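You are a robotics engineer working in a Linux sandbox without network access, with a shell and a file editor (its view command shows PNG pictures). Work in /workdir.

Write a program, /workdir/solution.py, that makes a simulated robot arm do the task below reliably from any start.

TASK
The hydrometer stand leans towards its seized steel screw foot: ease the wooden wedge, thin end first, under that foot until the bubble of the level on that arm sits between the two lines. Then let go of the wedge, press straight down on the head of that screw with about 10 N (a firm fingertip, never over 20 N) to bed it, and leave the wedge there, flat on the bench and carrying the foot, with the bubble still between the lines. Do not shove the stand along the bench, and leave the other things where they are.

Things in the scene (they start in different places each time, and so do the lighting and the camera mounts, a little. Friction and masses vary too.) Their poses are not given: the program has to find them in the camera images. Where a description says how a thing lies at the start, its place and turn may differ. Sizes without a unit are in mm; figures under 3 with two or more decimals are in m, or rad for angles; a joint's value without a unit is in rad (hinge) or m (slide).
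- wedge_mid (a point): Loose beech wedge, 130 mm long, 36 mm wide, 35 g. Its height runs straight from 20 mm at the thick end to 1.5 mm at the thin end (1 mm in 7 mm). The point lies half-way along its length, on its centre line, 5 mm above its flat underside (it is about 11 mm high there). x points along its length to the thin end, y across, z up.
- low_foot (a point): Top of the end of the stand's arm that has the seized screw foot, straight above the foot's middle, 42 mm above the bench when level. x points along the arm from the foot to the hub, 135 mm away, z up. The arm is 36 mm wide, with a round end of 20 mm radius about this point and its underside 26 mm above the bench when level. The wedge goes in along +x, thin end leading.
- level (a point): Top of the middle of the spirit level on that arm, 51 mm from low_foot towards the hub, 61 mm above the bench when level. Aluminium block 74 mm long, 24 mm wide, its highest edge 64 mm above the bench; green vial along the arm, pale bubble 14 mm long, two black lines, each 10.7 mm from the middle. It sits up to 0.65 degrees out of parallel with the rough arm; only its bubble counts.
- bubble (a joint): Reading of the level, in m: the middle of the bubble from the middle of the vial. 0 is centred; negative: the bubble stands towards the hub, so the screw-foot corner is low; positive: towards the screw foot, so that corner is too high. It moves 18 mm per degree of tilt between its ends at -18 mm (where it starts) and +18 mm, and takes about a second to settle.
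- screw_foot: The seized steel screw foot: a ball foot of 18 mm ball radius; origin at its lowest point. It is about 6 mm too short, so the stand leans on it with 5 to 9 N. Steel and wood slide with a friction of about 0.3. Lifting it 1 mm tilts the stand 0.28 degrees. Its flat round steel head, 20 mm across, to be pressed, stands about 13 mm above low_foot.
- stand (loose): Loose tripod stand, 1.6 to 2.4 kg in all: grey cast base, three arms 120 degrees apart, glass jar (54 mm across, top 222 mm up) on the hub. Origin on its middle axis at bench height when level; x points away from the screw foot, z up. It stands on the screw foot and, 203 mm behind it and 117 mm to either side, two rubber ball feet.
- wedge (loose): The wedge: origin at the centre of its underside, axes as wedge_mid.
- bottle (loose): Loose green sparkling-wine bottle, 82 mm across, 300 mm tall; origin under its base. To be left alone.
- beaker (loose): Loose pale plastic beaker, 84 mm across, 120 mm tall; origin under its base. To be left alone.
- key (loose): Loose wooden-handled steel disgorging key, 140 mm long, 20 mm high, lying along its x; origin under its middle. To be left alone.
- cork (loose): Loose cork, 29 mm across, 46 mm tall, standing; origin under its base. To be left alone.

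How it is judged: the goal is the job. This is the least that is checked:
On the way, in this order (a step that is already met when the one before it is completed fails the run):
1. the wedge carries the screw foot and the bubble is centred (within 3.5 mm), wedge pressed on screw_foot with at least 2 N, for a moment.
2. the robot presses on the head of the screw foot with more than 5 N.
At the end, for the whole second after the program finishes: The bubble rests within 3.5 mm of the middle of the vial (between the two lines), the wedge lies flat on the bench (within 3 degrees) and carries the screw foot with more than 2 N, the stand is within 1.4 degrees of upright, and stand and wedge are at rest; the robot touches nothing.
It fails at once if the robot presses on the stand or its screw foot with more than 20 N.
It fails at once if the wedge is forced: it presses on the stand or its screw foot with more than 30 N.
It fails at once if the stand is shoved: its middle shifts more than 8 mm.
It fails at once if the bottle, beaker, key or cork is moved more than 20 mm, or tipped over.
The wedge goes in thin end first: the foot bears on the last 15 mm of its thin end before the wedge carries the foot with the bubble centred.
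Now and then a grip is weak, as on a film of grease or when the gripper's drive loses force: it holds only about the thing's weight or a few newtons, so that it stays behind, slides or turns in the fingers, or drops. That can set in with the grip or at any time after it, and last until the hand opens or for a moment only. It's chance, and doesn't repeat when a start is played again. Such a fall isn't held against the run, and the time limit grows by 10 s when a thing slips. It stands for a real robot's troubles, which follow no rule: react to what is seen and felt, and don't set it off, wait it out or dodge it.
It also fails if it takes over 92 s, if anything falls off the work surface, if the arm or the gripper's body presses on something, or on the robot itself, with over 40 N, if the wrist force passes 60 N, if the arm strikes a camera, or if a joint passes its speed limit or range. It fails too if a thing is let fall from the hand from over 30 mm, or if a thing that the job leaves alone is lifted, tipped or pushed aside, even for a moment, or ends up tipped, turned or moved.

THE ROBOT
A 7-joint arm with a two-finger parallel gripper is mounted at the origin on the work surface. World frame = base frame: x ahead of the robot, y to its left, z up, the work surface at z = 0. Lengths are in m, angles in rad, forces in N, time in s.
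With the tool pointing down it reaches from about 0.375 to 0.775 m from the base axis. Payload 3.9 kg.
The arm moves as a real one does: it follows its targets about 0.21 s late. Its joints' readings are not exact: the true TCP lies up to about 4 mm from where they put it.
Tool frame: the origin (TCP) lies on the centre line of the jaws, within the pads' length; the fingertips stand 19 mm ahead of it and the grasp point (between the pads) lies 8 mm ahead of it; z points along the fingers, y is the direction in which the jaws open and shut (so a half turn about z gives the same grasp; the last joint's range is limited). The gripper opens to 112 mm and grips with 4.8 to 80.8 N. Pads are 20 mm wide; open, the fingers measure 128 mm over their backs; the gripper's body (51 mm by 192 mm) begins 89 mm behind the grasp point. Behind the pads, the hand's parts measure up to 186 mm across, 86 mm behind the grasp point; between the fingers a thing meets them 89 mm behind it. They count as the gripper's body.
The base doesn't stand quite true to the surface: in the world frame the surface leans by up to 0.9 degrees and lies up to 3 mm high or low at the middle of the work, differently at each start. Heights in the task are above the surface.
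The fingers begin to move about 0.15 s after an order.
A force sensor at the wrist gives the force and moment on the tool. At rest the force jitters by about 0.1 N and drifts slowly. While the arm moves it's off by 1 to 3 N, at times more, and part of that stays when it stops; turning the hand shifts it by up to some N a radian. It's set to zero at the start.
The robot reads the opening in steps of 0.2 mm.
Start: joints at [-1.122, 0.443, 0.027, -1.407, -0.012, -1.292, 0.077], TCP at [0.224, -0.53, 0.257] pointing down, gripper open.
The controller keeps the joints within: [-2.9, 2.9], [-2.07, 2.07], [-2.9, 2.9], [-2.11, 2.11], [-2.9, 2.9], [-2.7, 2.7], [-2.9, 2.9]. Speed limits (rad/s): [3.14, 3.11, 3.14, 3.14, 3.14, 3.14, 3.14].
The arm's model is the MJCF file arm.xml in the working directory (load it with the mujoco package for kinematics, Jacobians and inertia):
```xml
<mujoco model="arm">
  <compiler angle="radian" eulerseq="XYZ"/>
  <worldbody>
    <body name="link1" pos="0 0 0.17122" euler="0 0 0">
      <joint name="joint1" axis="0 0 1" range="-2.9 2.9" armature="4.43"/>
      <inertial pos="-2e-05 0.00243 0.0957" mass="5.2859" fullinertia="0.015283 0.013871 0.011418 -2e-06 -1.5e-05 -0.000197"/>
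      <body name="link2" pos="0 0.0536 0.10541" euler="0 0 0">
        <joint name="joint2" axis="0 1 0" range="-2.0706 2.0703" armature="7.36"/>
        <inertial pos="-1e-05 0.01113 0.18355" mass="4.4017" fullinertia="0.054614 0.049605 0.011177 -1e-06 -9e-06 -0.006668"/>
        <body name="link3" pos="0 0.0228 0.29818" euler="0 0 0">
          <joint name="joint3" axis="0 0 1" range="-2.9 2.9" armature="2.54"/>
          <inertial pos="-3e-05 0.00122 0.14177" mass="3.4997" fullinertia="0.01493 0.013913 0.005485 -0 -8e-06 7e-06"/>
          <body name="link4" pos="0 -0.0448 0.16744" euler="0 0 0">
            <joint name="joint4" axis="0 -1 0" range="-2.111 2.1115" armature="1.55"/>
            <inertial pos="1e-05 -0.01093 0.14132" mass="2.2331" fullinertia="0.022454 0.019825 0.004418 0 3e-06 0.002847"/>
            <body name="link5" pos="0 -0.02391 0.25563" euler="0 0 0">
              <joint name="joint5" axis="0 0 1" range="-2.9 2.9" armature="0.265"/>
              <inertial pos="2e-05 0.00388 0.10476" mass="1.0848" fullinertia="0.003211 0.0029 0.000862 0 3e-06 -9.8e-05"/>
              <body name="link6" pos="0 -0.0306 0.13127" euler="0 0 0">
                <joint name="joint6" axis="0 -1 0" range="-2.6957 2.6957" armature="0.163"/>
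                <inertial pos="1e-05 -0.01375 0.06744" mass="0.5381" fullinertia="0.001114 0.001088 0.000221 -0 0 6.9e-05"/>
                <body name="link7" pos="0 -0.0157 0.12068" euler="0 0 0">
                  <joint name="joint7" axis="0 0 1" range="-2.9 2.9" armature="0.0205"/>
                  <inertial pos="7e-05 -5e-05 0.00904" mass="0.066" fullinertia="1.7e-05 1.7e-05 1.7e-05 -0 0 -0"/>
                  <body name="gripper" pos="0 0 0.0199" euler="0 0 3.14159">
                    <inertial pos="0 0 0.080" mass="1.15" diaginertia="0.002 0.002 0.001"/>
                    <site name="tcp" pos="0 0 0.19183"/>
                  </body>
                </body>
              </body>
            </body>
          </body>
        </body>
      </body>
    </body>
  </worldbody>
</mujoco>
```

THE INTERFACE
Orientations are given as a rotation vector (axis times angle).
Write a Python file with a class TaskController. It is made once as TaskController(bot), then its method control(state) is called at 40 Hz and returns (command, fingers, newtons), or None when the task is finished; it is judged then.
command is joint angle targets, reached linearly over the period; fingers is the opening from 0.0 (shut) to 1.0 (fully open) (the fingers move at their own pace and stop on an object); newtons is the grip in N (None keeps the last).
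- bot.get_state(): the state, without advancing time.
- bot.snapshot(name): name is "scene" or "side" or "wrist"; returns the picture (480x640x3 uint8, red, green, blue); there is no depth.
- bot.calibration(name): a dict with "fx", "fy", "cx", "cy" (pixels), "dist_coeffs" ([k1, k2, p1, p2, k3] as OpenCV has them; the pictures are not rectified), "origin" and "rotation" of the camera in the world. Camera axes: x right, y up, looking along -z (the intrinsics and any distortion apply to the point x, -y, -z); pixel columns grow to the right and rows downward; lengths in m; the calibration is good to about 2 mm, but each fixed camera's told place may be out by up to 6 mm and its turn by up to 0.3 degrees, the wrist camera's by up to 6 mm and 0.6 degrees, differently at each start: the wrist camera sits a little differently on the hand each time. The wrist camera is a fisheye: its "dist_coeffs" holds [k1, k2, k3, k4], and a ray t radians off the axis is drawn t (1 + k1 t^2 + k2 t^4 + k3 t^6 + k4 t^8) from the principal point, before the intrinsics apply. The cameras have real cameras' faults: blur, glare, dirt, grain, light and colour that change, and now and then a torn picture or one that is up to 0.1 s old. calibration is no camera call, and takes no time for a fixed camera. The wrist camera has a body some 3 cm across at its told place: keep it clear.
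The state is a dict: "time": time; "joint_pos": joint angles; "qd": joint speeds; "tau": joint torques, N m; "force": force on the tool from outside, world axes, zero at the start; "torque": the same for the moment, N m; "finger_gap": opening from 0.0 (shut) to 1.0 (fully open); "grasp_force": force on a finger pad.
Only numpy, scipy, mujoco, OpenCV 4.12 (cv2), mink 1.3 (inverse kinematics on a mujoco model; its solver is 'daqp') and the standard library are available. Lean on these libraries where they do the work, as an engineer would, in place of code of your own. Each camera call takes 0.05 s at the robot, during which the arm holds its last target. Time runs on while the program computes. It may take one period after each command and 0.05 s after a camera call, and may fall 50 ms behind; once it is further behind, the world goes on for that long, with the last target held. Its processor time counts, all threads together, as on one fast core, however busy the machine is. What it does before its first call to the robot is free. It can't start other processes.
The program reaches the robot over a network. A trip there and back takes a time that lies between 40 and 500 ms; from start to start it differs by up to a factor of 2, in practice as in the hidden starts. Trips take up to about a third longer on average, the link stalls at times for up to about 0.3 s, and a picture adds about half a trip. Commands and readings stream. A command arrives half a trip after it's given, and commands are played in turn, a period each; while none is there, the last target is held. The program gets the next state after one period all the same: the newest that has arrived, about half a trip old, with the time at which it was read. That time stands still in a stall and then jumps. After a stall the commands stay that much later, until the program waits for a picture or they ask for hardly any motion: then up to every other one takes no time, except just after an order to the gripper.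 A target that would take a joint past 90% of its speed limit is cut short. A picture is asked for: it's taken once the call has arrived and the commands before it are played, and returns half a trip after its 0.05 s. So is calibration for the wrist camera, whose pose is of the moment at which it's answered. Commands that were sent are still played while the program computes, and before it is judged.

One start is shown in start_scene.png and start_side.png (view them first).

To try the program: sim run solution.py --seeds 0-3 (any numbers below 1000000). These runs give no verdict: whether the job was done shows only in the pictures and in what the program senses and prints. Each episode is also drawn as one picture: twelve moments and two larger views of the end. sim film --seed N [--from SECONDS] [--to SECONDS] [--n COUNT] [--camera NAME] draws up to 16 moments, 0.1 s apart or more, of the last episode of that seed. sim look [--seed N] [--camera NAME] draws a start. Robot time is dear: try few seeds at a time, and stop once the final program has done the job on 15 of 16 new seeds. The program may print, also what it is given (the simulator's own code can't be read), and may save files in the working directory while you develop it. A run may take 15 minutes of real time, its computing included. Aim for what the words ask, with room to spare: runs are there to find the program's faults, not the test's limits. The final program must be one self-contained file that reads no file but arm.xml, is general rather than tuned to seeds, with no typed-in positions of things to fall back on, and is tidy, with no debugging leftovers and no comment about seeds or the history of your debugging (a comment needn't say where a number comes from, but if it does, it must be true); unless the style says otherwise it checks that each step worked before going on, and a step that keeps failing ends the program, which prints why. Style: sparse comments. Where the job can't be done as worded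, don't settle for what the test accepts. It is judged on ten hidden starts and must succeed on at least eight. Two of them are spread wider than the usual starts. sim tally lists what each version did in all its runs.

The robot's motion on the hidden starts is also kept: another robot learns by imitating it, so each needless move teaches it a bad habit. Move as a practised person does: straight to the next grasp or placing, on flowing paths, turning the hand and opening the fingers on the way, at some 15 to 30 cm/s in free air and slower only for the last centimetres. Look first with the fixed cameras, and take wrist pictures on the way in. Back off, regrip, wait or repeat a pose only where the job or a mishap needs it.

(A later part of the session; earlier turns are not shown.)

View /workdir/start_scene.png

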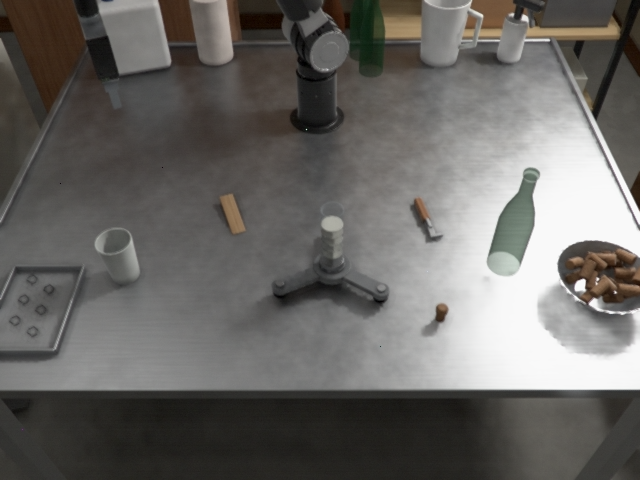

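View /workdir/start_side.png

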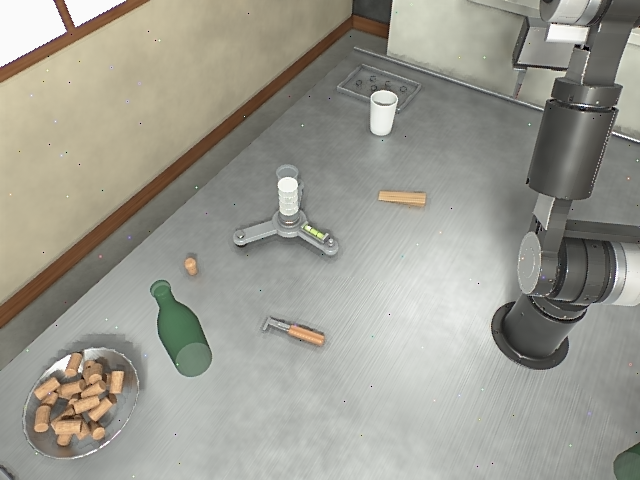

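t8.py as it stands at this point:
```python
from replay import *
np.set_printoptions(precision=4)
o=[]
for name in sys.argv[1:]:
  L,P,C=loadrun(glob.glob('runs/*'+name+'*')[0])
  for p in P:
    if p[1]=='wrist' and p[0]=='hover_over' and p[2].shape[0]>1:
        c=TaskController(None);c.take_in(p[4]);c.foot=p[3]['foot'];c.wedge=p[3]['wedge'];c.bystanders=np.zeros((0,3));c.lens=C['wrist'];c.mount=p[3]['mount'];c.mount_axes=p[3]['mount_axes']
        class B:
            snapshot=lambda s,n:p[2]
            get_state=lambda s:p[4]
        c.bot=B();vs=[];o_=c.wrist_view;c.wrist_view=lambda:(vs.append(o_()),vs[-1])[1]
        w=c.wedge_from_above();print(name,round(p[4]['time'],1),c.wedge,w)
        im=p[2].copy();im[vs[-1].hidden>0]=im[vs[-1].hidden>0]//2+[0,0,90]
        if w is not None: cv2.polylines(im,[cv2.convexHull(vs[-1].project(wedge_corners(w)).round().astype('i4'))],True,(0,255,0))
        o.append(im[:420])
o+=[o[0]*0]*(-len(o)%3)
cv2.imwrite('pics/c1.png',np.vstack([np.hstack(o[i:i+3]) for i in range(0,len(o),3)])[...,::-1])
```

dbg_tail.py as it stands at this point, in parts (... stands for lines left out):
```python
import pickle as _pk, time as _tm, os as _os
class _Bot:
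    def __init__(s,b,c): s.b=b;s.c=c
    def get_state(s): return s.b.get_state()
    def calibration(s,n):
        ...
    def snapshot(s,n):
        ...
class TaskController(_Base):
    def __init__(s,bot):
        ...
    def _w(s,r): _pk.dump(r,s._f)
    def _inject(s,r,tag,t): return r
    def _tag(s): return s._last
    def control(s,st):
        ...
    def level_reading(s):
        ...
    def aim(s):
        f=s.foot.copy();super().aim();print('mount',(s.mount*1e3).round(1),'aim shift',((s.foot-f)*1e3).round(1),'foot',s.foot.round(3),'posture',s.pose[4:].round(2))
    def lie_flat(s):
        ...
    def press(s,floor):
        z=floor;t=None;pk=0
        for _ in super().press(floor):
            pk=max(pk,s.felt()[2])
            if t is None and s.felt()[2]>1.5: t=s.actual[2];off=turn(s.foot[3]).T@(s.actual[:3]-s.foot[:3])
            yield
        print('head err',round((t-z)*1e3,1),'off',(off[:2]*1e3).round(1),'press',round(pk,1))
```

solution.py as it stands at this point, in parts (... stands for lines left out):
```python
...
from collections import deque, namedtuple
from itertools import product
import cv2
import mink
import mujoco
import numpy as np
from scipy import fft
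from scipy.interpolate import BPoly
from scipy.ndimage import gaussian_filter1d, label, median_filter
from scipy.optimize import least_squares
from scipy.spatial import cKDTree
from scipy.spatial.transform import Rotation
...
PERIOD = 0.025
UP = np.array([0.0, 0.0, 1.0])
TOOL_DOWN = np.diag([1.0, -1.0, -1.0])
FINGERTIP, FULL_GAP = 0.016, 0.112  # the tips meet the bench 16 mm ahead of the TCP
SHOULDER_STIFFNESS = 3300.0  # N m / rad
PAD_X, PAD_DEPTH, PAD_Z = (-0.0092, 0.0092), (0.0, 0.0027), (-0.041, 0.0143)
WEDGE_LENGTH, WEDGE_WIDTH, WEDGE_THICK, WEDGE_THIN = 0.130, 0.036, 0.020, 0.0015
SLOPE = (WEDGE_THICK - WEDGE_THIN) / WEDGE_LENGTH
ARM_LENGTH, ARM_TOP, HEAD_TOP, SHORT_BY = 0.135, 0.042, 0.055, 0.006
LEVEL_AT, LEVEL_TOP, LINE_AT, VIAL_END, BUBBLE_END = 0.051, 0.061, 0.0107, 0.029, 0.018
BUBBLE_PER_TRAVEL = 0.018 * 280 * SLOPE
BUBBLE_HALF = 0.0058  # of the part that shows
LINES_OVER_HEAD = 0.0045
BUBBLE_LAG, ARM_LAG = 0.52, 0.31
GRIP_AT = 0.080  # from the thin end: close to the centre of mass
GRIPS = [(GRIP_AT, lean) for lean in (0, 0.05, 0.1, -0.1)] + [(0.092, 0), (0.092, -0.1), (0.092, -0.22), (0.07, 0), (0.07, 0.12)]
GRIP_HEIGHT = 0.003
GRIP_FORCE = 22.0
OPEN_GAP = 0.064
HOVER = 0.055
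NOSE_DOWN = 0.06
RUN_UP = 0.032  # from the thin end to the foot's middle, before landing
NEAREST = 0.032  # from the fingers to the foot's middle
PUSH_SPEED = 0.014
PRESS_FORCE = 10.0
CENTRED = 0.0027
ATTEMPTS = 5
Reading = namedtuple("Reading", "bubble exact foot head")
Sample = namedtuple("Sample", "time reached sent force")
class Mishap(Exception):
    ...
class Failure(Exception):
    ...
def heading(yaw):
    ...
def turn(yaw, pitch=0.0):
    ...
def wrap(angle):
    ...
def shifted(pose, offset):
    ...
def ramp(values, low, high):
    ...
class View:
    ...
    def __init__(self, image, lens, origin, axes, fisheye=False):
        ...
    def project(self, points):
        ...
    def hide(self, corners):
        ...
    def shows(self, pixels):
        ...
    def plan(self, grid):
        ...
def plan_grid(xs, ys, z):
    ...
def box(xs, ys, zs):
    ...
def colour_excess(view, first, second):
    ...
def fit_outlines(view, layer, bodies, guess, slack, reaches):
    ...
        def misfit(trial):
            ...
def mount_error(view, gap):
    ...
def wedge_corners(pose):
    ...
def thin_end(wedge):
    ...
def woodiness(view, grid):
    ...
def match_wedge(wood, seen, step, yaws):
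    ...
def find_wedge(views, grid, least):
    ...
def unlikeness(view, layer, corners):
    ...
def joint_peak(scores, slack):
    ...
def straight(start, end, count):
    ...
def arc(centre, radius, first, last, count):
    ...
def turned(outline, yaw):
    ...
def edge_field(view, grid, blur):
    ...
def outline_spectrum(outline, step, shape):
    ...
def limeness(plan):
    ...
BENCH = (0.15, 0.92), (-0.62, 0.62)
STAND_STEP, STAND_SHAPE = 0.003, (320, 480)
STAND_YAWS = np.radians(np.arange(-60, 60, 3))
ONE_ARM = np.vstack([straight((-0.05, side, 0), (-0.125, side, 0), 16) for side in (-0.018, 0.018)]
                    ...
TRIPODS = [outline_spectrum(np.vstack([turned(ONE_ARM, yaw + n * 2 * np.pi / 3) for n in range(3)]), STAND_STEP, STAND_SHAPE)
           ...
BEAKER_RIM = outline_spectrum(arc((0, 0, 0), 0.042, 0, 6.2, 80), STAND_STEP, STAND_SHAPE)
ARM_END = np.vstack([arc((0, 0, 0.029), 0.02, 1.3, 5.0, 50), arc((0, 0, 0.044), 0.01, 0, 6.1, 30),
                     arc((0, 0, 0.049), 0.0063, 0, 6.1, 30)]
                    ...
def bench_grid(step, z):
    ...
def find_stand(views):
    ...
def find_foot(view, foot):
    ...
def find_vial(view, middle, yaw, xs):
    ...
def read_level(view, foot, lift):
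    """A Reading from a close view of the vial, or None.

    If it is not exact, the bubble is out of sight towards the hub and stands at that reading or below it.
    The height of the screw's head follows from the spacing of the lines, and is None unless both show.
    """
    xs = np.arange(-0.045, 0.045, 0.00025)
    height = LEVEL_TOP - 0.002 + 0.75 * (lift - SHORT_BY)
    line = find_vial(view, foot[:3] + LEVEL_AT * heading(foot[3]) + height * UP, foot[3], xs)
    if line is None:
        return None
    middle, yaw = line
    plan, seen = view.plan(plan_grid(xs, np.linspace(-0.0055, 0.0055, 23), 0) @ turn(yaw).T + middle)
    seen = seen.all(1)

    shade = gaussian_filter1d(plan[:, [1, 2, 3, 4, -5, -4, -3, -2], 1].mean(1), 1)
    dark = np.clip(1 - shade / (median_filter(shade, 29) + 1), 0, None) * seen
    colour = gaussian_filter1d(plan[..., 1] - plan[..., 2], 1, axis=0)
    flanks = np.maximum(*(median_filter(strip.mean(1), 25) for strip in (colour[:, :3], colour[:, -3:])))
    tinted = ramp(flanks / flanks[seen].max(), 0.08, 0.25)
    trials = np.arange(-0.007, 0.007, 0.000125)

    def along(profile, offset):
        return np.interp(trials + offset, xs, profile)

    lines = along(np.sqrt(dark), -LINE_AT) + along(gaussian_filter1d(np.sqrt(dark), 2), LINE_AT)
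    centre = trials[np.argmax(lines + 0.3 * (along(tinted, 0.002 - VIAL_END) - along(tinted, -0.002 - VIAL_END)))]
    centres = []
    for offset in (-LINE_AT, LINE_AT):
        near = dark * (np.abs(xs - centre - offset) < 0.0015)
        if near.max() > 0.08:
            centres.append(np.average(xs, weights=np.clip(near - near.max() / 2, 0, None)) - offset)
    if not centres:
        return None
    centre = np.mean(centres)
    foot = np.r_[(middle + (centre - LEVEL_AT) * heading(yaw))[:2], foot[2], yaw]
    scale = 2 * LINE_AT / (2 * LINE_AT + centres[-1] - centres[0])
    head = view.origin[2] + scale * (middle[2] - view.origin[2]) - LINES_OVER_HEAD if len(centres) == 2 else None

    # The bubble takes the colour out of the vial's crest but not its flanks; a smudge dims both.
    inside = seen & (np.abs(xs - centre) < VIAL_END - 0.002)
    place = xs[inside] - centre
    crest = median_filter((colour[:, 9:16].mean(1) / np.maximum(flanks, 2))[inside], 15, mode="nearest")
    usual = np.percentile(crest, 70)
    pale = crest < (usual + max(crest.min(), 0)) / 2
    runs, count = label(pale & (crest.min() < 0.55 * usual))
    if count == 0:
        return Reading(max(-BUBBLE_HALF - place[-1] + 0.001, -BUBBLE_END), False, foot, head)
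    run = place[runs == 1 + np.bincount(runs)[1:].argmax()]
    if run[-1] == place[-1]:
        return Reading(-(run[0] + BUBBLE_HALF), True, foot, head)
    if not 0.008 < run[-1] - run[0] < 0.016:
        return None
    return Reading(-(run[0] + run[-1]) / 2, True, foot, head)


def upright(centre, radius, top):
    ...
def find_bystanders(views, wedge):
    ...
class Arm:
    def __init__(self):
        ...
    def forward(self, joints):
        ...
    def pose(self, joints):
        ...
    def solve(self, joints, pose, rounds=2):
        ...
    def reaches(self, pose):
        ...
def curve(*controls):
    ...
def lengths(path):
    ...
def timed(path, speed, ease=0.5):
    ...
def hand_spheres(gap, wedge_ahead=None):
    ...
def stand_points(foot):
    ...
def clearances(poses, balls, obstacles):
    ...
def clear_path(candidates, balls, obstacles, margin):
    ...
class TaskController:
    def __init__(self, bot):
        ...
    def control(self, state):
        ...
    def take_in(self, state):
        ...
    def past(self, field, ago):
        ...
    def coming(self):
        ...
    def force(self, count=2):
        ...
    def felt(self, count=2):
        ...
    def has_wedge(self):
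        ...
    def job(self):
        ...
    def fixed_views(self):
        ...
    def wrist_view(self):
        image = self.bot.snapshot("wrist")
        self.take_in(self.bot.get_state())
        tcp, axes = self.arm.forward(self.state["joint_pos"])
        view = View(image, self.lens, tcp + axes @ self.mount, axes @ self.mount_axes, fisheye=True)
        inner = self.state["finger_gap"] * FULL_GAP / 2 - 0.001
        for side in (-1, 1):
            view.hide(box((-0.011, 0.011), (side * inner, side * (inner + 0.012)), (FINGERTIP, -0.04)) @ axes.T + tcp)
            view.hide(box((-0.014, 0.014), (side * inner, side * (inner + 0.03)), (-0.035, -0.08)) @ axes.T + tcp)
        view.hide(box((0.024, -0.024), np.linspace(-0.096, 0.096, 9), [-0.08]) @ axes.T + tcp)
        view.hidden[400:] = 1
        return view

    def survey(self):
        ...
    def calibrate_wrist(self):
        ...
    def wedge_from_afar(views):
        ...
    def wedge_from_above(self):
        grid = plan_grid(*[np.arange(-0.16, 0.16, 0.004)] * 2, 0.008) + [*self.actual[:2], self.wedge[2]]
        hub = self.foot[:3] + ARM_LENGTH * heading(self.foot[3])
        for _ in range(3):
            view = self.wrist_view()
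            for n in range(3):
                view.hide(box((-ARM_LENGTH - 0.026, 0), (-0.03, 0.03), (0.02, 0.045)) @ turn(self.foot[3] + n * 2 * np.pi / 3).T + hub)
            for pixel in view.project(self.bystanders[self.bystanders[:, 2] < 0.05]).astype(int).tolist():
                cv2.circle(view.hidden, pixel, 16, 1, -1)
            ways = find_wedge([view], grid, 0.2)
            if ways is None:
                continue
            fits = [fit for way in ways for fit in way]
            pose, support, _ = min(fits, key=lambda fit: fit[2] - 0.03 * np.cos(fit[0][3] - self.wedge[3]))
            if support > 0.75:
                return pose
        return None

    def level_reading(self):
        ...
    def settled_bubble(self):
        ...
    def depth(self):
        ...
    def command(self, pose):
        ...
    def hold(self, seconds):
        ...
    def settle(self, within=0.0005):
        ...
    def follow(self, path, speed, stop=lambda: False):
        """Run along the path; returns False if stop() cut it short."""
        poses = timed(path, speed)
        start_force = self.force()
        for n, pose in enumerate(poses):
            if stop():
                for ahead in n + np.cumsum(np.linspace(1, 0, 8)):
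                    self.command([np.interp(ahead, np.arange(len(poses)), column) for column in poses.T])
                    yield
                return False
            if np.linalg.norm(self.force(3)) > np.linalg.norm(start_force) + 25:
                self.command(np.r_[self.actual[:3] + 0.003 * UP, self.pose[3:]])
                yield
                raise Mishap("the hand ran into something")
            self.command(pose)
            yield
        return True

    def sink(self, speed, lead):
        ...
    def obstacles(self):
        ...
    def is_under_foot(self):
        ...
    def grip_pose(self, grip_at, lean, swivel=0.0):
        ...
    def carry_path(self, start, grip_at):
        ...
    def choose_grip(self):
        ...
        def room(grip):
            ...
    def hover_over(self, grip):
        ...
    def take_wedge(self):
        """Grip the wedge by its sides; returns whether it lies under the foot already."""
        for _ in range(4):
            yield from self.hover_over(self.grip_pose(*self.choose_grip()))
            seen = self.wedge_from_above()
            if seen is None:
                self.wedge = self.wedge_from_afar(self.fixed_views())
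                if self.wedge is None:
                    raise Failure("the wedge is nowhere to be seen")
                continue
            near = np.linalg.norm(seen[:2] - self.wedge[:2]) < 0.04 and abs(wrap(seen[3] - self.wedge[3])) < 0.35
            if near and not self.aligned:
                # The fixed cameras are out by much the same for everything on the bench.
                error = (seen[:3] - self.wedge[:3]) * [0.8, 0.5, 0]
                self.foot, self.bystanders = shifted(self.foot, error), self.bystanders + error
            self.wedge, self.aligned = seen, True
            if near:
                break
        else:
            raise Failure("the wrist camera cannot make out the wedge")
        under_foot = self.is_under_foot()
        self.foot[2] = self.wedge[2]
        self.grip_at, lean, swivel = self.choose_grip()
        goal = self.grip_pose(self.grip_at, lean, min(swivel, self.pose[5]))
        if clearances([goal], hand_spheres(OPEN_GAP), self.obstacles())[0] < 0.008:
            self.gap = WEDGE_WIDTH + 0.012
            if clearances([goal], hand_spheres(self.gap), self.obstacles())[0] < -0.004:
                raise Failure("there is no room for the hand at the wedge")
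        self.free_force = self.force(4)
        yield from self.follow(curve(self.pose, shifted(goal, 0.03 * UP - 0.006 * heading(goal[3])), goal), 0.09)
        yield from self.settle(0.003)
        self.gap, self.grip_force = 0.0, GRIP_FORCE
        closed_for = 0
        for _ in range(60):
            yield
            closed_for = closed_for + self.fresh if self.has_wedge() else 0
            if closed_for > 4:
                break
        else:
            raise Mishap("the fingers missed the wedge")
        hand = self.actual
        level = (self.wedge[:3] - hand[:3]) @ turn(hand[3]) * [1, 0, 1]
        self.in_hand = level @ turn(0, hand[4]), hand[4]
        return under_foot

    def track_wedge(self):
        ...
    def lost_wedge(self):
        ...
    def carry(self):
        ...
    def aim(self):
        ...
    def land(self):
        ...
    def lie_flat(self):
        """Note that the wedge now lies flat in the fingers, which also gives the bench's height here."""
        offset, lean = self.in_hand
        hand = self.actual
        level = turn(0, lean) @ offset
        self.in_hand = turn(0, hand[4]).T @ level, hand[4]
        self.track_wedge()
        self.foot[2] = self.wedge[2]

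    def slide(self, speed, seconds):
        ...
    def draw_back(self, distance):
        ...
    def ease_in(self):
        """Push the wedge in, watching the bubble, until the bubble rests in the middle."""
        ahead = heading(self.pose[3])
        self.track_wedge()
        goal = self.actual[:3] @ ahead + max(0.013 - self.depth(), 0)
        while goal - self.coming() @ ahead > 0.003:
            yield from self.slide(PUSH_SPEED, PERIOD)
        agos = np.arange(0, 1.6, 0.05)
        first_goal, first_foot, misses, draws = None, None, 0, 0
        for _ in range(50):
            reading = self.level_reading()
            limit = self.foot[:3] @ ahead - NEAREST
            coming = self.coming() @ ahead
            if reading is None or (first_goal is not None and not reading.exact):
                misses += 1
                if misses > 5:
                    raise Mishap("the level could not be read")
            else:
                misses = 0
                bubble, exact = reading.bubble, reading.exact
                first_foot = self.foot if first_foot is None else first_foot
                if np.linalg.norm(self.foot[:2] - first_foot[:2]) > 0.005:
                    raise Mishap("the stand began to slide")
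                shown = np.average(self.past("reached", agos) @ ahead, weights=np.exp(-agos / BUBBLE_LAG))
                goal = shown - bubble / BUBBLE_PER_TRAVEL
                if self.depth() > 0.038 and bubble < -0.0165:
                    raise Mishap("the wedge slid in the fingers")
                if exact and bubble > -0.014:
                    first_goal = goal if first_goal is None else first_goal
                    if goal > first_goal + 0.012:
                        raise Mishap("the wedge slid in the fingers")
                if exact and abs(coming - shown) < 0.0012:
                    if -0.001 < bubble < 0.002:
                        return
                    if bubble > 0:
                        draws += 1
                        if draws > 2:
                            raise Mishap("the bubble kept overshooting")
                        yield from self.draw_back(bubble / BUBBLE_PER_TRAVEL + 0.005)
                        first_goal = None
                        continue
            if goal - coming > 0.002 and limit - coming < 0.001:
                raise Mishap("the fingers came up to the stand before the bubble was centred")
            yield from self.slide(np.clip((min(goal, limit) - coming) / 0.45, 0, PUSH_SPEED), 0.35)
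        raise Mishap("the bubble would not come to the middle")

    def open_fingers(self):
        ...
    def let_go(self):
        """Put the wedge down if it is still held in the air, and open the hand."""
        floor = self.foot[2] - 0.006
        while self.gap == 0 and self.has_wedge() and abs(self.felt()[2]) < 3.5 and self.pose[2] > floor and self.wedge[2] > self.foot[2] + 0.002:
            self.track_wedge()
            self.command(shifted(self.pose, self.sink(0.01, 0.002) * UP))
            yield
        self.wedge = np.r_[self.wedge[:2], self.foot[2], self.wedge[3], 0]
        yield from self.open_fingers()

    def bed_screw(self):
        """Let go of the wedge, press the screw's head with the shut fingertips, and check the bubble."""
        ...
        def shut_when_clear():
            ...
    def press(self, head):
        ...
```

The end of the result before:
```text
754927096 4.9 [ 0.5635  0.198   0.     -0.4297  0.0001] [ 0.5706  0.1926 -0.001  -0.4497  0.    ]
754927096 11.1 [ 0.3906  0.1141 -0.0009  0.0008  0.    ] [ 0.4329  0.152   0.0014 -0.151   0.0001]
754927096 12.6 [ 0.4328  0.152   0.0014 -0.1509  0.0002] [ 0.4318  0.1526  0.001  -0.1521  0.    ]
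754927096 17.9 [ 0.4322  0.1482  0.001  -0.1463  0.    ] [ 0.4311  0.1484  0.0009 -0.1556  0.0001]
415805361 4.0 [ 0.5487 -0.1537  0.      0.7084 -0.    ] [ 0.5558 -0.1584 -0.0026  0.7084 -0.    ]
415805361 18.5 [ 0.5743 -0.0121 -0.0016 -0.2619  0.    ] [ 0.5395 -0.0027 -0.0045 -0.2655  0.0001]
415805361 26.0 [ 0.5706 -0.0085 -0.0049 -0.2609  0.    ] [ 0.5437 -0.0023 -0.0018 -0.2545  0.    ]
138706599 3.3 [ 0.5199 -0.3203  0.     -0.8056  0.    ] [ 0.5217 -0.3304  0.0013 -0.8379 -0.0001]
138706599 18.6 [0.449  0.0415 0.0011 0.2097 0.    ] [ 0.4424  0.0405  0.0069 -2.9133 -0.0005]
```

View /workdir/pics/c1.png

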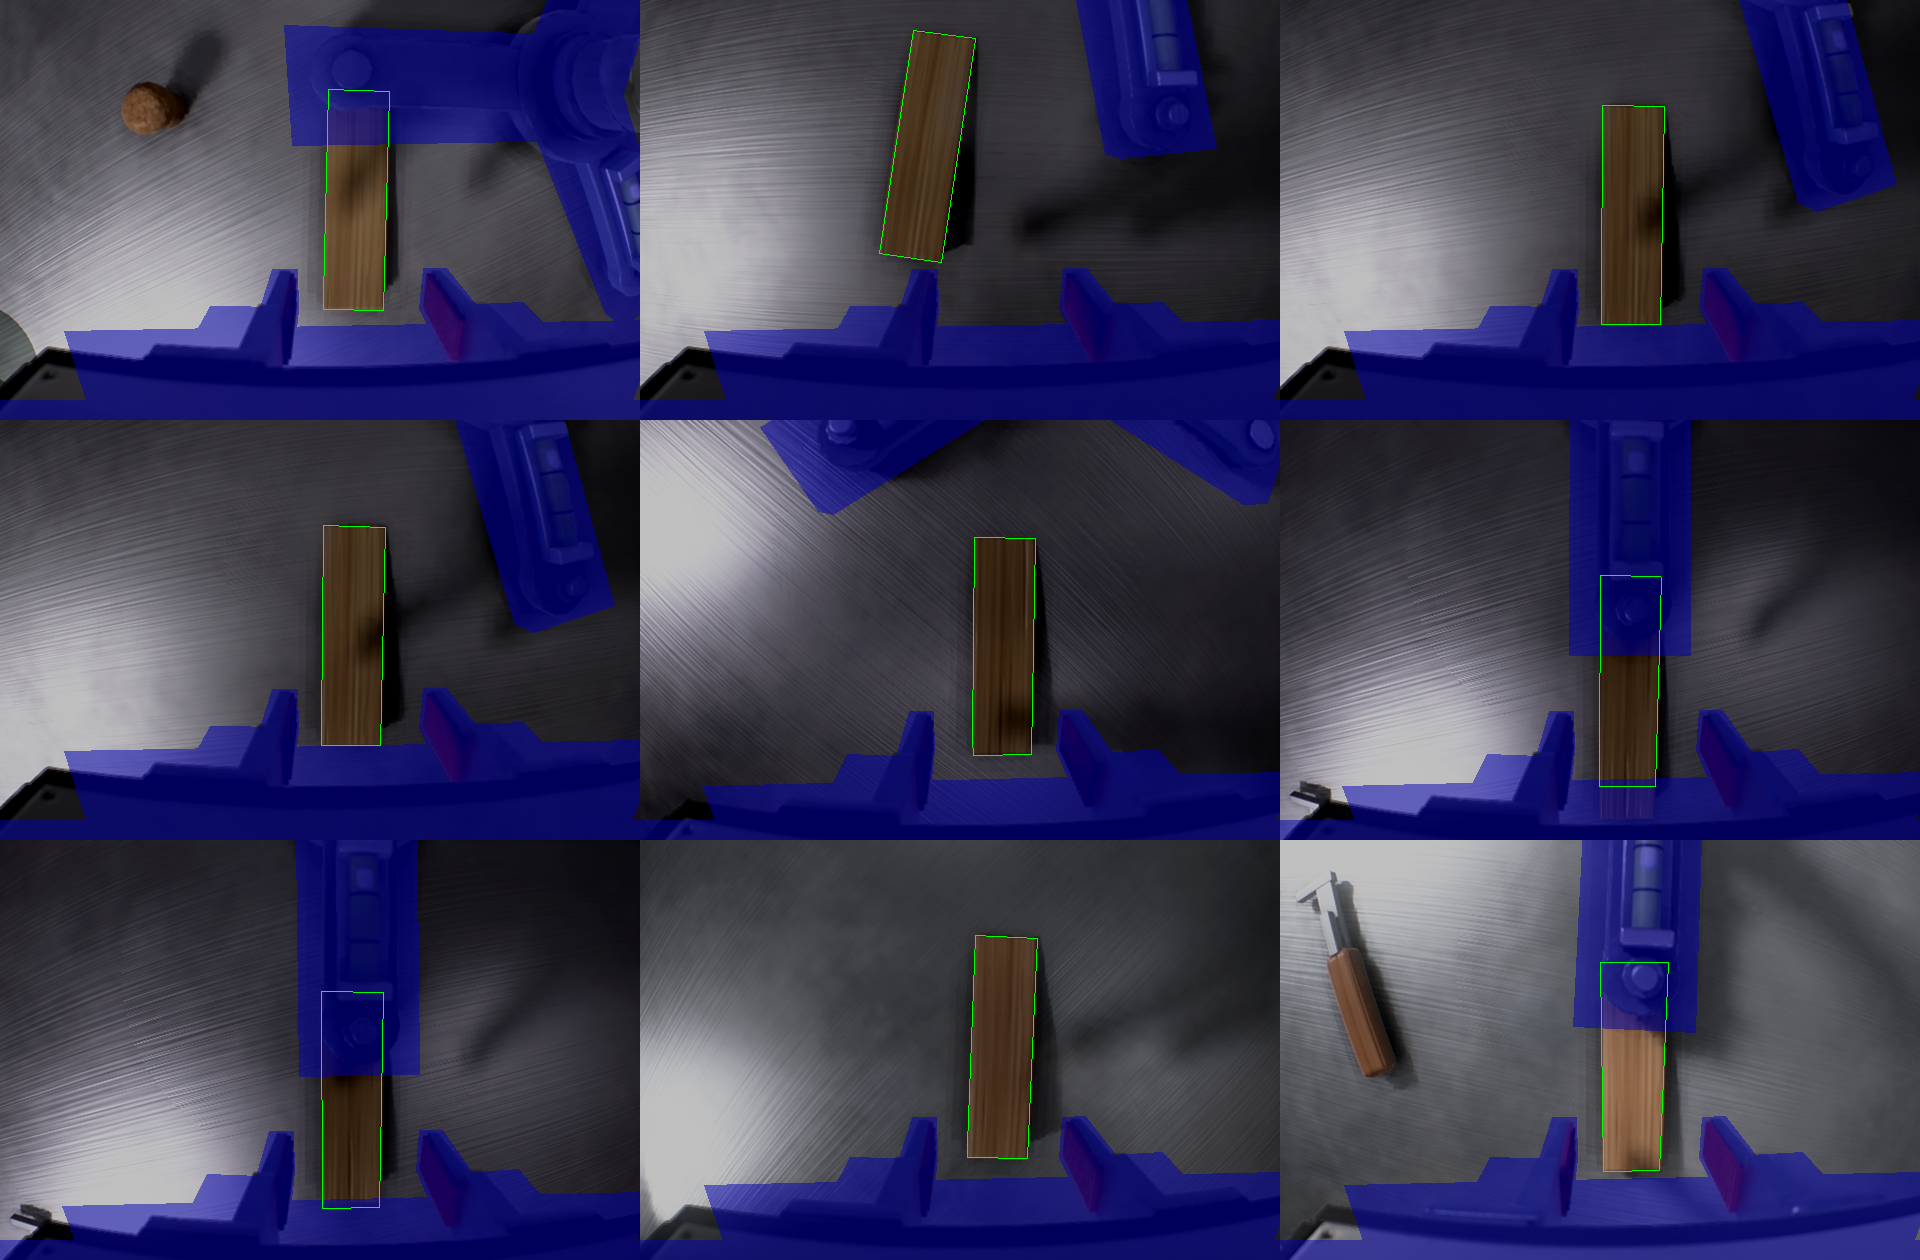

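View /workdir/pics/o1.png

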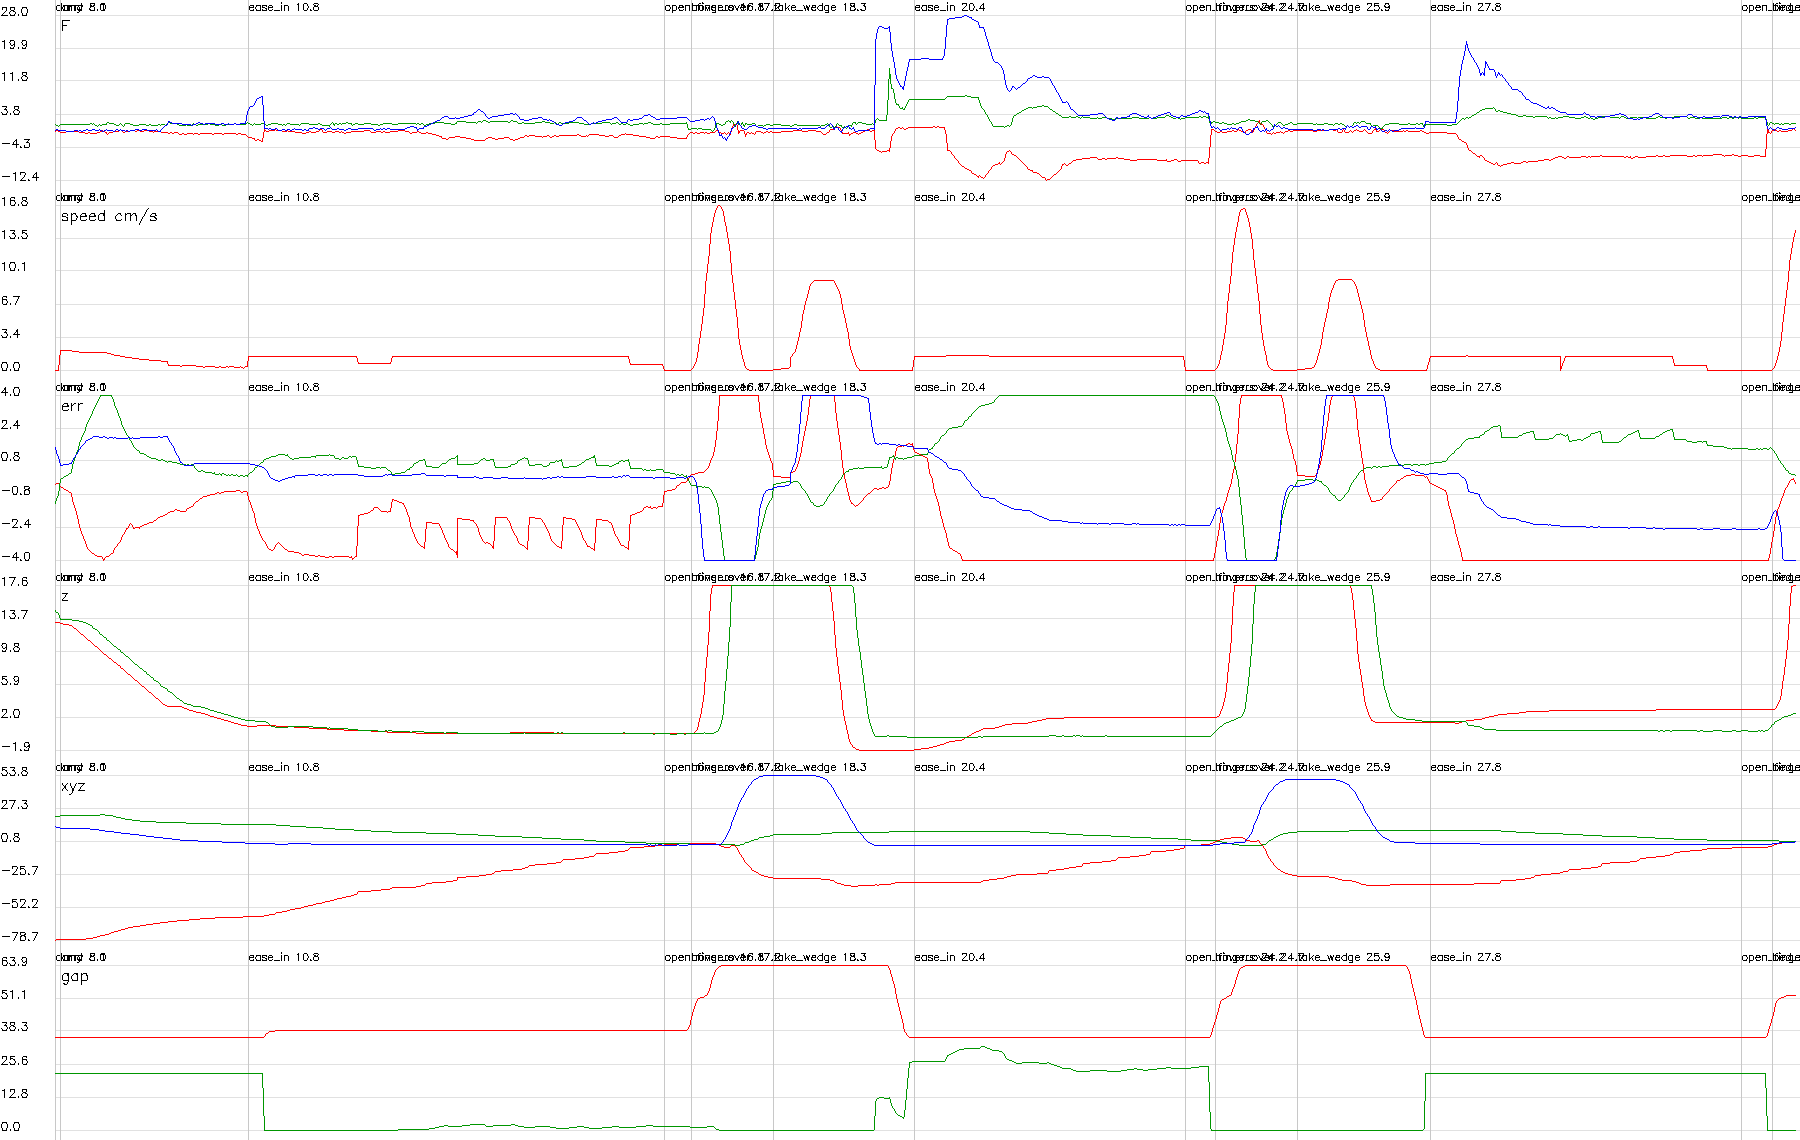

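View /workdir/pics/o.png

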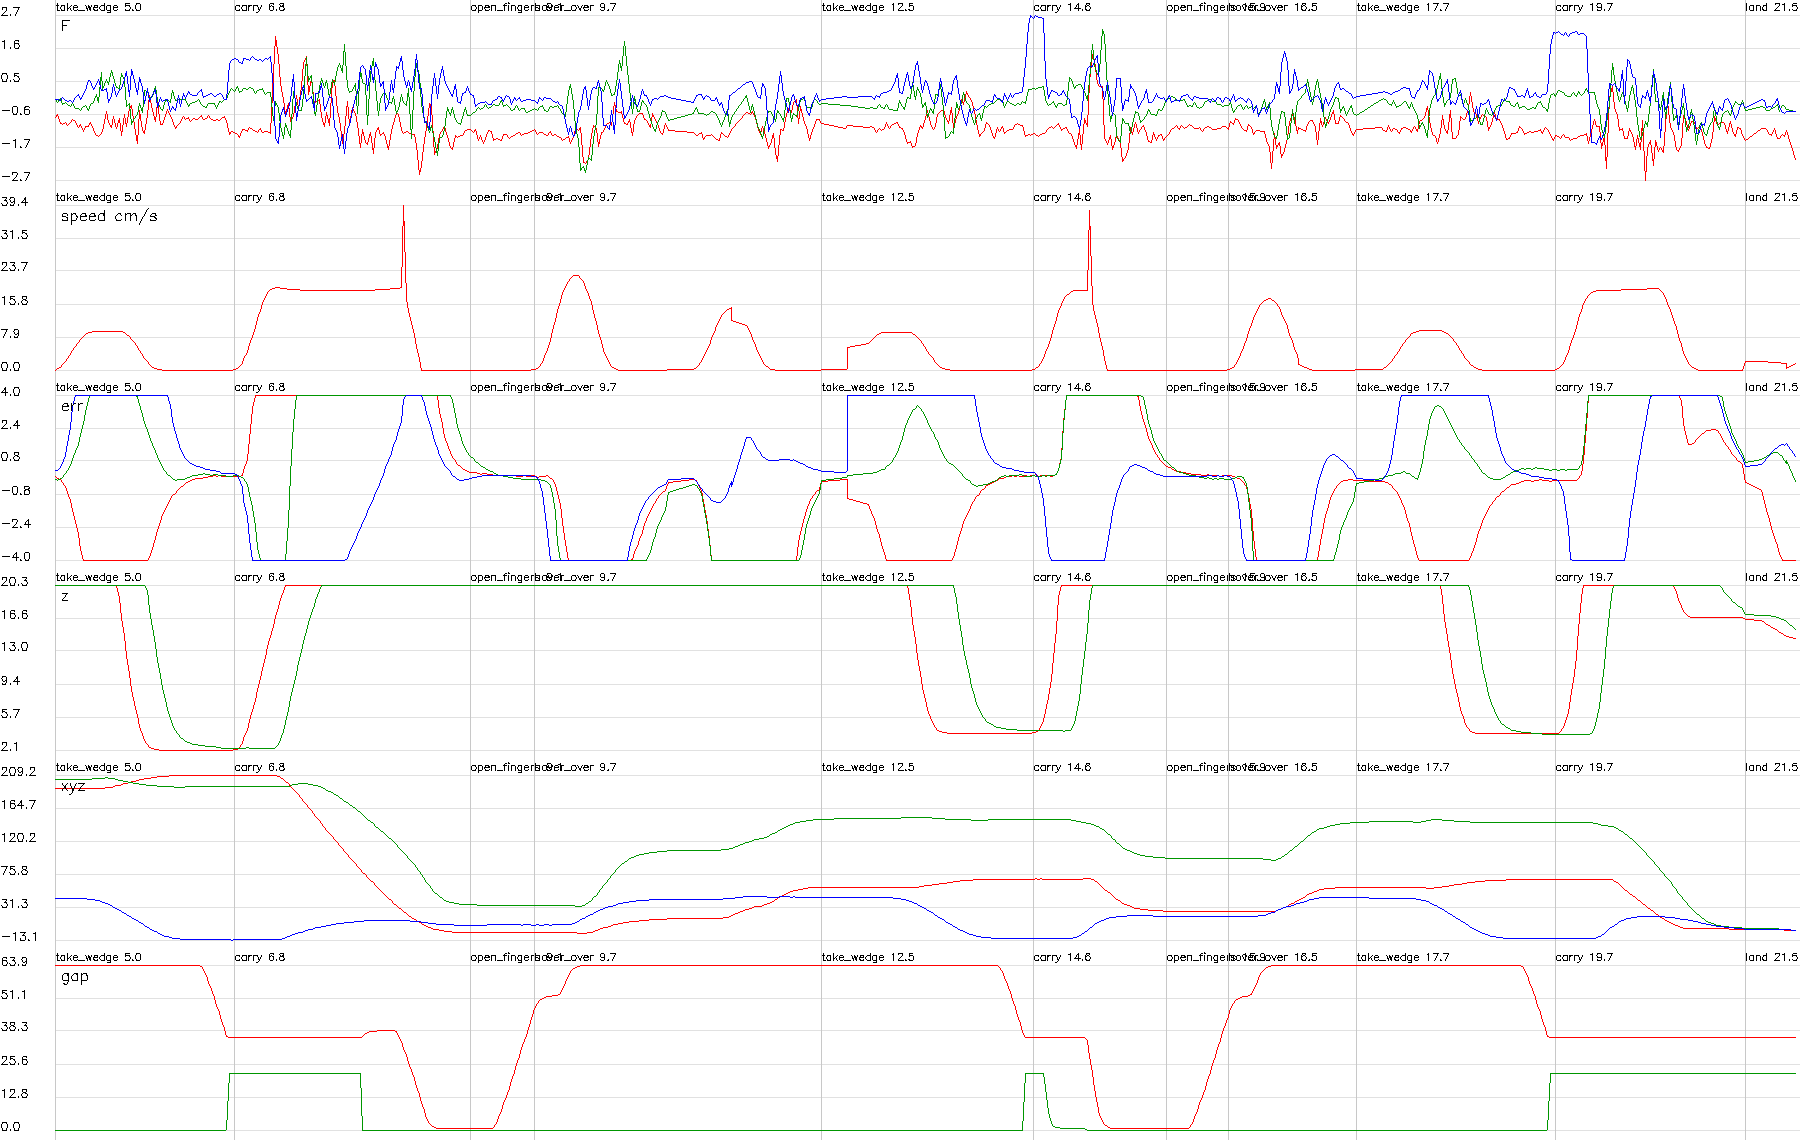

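```bash
cd /workdir; python - <<'E'
s=open('solution.py').read()
def rep(a,b):
    global s
    assert s.count(a)==1,a
    s=s.replace(a,b)
rep('''        view.hide(box((0.024, -0.024), np.linspace(-0.096, 0.096, 9), [-0.08]) @ axes.T + tcp)
        view.hidden[400:] = 1
''','''        for y in np.arange(-0.1, 0.1, 0.02):
            view.hide(box((0.018, -0.06), (y, y + 0.02), [-0.08]) @ axes.T + tcp)
''')
rep('''            fits = [fit for way in ways for fit in way]
            pose, support, _ = min(fits, key=lambda fit: fit[2] - 0.03 * np.cos(fit[0][3] - self.wedge[3]))
''','''            # From above the two ends look much alike, so keep the way round that is known.
            pose, support, _ = max((fit for way in ways for fit in way), key=lambda fit: np.cos(fit[0][3] - self.wedge[3]))
''')
rep("for ahead in n + np.cumsum(","for ahead in n - 1 + np.cumsum(")
rep('''    crest = median_filter((colour[:, 9:16].mean(1) / np.maximum(flanks, 2))[inside], 15, mode="nearest")
''','''    crest = colour[:, 9:16].mean(1) / np.maximum(flanks * (1 - dark) ** 1.3, 2)
    crest = median_filter(crest[inside], 15, mode="nearest")
''')
rep("self.depth() > 0.038 and bubble < -0.0165","self.depth() > 0.038 and bubble < -0.016")
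rep('''                goal = shown - bubble / BUBBLE_PER_TRAVEL
''','''                goal = shown - bubble / BUBBLE_PER_TRAVEL
                if not exact:
                    goal = max(goal, coming + 0.002)
''')
rep('''        self.foot[2] = self.wedge[2]
        self.grip_at''','''        if under_foot:
            self.wedge[2] = max(self.wedge[2] + 0.001, self.foot[2] - 0.002)
        self.foot[2] = self.wedge[2]
        self.grip_at''')
rep("near = np.linalg.norm(seen[:2] - self.wedge[:2]) < 0.04 and","near = np.linalg.norm(seen[:2] - self.wedge[:2]) < 0.05 and")
rep("0.03 * UP - 0.006 * heading(goal[3])","0.03 * UP - 0.01 * heading(goal[3])")
rep('''        self.wedge = np.r_[self.wedge[:2], self.foot[2], self.wedge[3], 0]
''','''        self.wedge = np.r_[self.wedge[:2], self.foot[2], self.wedge[3], 0]
        if self.is_under_foot():
            # It may have stayed far behind the fingers: look from where its heel will show.
            self.wedge = shifted(self.wedge, (0.003 - self.depth()) * heading(self.wedge[3]))
''')
open('solution.py','w').write(s)
d=open('dbg_tail.py').read()
d=d.replace("super().aim();print(","super().aim();s._f0=s.foot.copy();print(")
d=d.replace("'press',round(pk,1))","'press',round(pk,1),'stand moved',(turn(s.foot[3]).T@(s.foot[:3]-s._f0[:3])*1e3)[:2].round(1))")
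open('dbg_tail.py','w').write(d)
E
python t8.py 754927096 415805361 138706599; python t6.py | cut -c1-250 | grep -v shift
```

View /workdir/pics/c1.png

```text
754927096 4.9 [ 0.5635  0.198   0.     -0.4297  0.0001] [ 0.5706  0.1926 -0.0009 -0.4492  0.    ]
754927096 11.1 [ 0.3906  0.1141 -0.0009  0.0008  0.    ] [ 0.4329  0.152   0.0014 -0.151   0.0001]
754927096 12.6 [ 0.4328  0.152   0.0014 -0.1509  0.0002] [ 0.4318  0.1526  0.001  -0.1519  0.    ]
754927096 17.9 [ 0.4322  0.1482  0.001  -0.1463  0.    ] [ 0.4311  0.1483  0.0008 -0.1557  0.0001]
415805361 4.0 [ 0.5487 -0.1537  0.      0.7084 -0.    ] [ 0.5558 -0.1584 -0.0026  0.7084 -0.    ]
415805361 18.5 [ 0.5743 -0.0121 -0.0016 -0.2619  0.    ] [ 0.5085  0.0057  0.0002 -0.2657  0.    ]
415805361 26.0 [ 0.5706 -0.0085 -0.0049 -0.2609  0.    ] [ 0.5467 -0.0031 -0.0023 -0.2557  0.    ]
138706599 3.3 [ 0.5199 -0.3203  0.     -0.8056  0.    ] [ 0.5217 -0.3303  0.0013 -0.8382 -0.    ]
138706599 18.6 [0.449  0.0415 0.0011 0.2097 0.    ] [ 0.4498  0.0419  0.0025  0.2111 -0.0001]
    <-0.8 <-4.2 <-4.4 <-5.1 <-5.9 <-6.9 <-8.7 -11.5 -10.0 -5.7 -3.2 -2.4 -2.0 -1.9
    <-3.6 <-6.0 <-7.2 <-9.7 <-12.7 -17.1 -15.5 -10.9 -7.9 -4.7 -2.3 -1.0 -0.7 -0.7
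    <-4.6 <-7.2 <-8.8 <-11.7 -14.7 -11.8 -9.1 -5.8 -3.9 -2.4 -1.8 -1.6 -1.6 -1.7
    <1.3 <-2.1 <-2.1 <-2.0 <-2.0 <-2.0 <-2.1 <-2.0 <-2.0 <-2.0 <-2.0 <-2.0 <-2.1 <-2.0
    <-7.9 -8.4 -3.6 -0.6 0.7 0.9 0.8 0.4 0.7
    <-6.8 <-11.3 -12.0 -10.7 -6.0 -3.7 -0.5 0.6 0.7 0.4 0.4
    <-4.4 <-7.3 <-9.3 <-14.0 -12.9 -8.4 -3.9 -0.9 0.6 1.3 1.2 0.8 1.0
    <-8.2 <-12.9 -16.9 -13.4 -9.3 -5.6 -3.0 -1.0 0.1 0.3 0.3 -0.0 0.2
    <-2.4 <-5.2 -5.9 -4.0 -0.8 0.6 1.0 0.9 0.5 0.8
    <-7.7 -10.2 -7.9 -4.7 -1.6 0.2 1.0 0.9 0.6 0.7
    <-10.3 -13.4 -9.7 -5.3 -2.5 -0.3 0.7 0.8 0.6 0.6
    -17.2 -17.2 x <-2.1 <-4.9 <-6.0 <-9.4 -10.9 -5.9 -3.3 -1.0 -0.3 0.0 0.0
    <-13.3 <-17.1 -16.8 -17.5 -17.1 -16.8 -16.9 -16.8 -17.2 -15.1 -17.3 -18.7 -17.9 -17.7
    <-8.5 <-12.6 -17.2 -14.5 -10.5 -6.8 -3.9 -0.4 3.1 5.1 5.4 -2.2 -4.6 -4.1
    <-7.7 -9.0 -6.0 -5.0 -4.4 -4.3 -4.2 1.3 6.2 8.1 <3.9 <3.1 <3.2 <3.0
1 187 none 2 worst [ 1.1  1.1  1.2  1.3  3.8  7.   7.5 22.1] foot [0.9 0.9 0.9 1.  1.1] | aim [0.  0.  0.  0.6 0.6 0.8 0.  0.  0.  0.6 0.6 0.6 0.  0.6 0.6 0.  0.  0.  0.8 0.6 0.6 0.  0.  0.  0.  0.  0.  1.3 1.3 0.8 0.  0.  0.  0.  0.8 0.6 0.8 0.8 0.8
 0.  0.6 0. ]
2 187 none 5 worst [0.6 0.7 0.7 0.8 0.9 1.  1.2 2.3] foot [0.7 0.8 1.1 1.2 1.3] | aim [0.  0.8 0.  0.  0.6 0.  0.  0.  0.  0.  0.6 0.  0.8 0.  0. ]
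3 187 none 0 worst [0.5 0.5 0.6 0.7 0.8 0.8 0.8 1.9] foot [0.5 0.5 0.5 0.5 0.7] | aim [0.  0.8 0.6 0.6 0.6 0.  0.6 0.  0.  0.  0.  1.3 0.8 0.  0. ]
```

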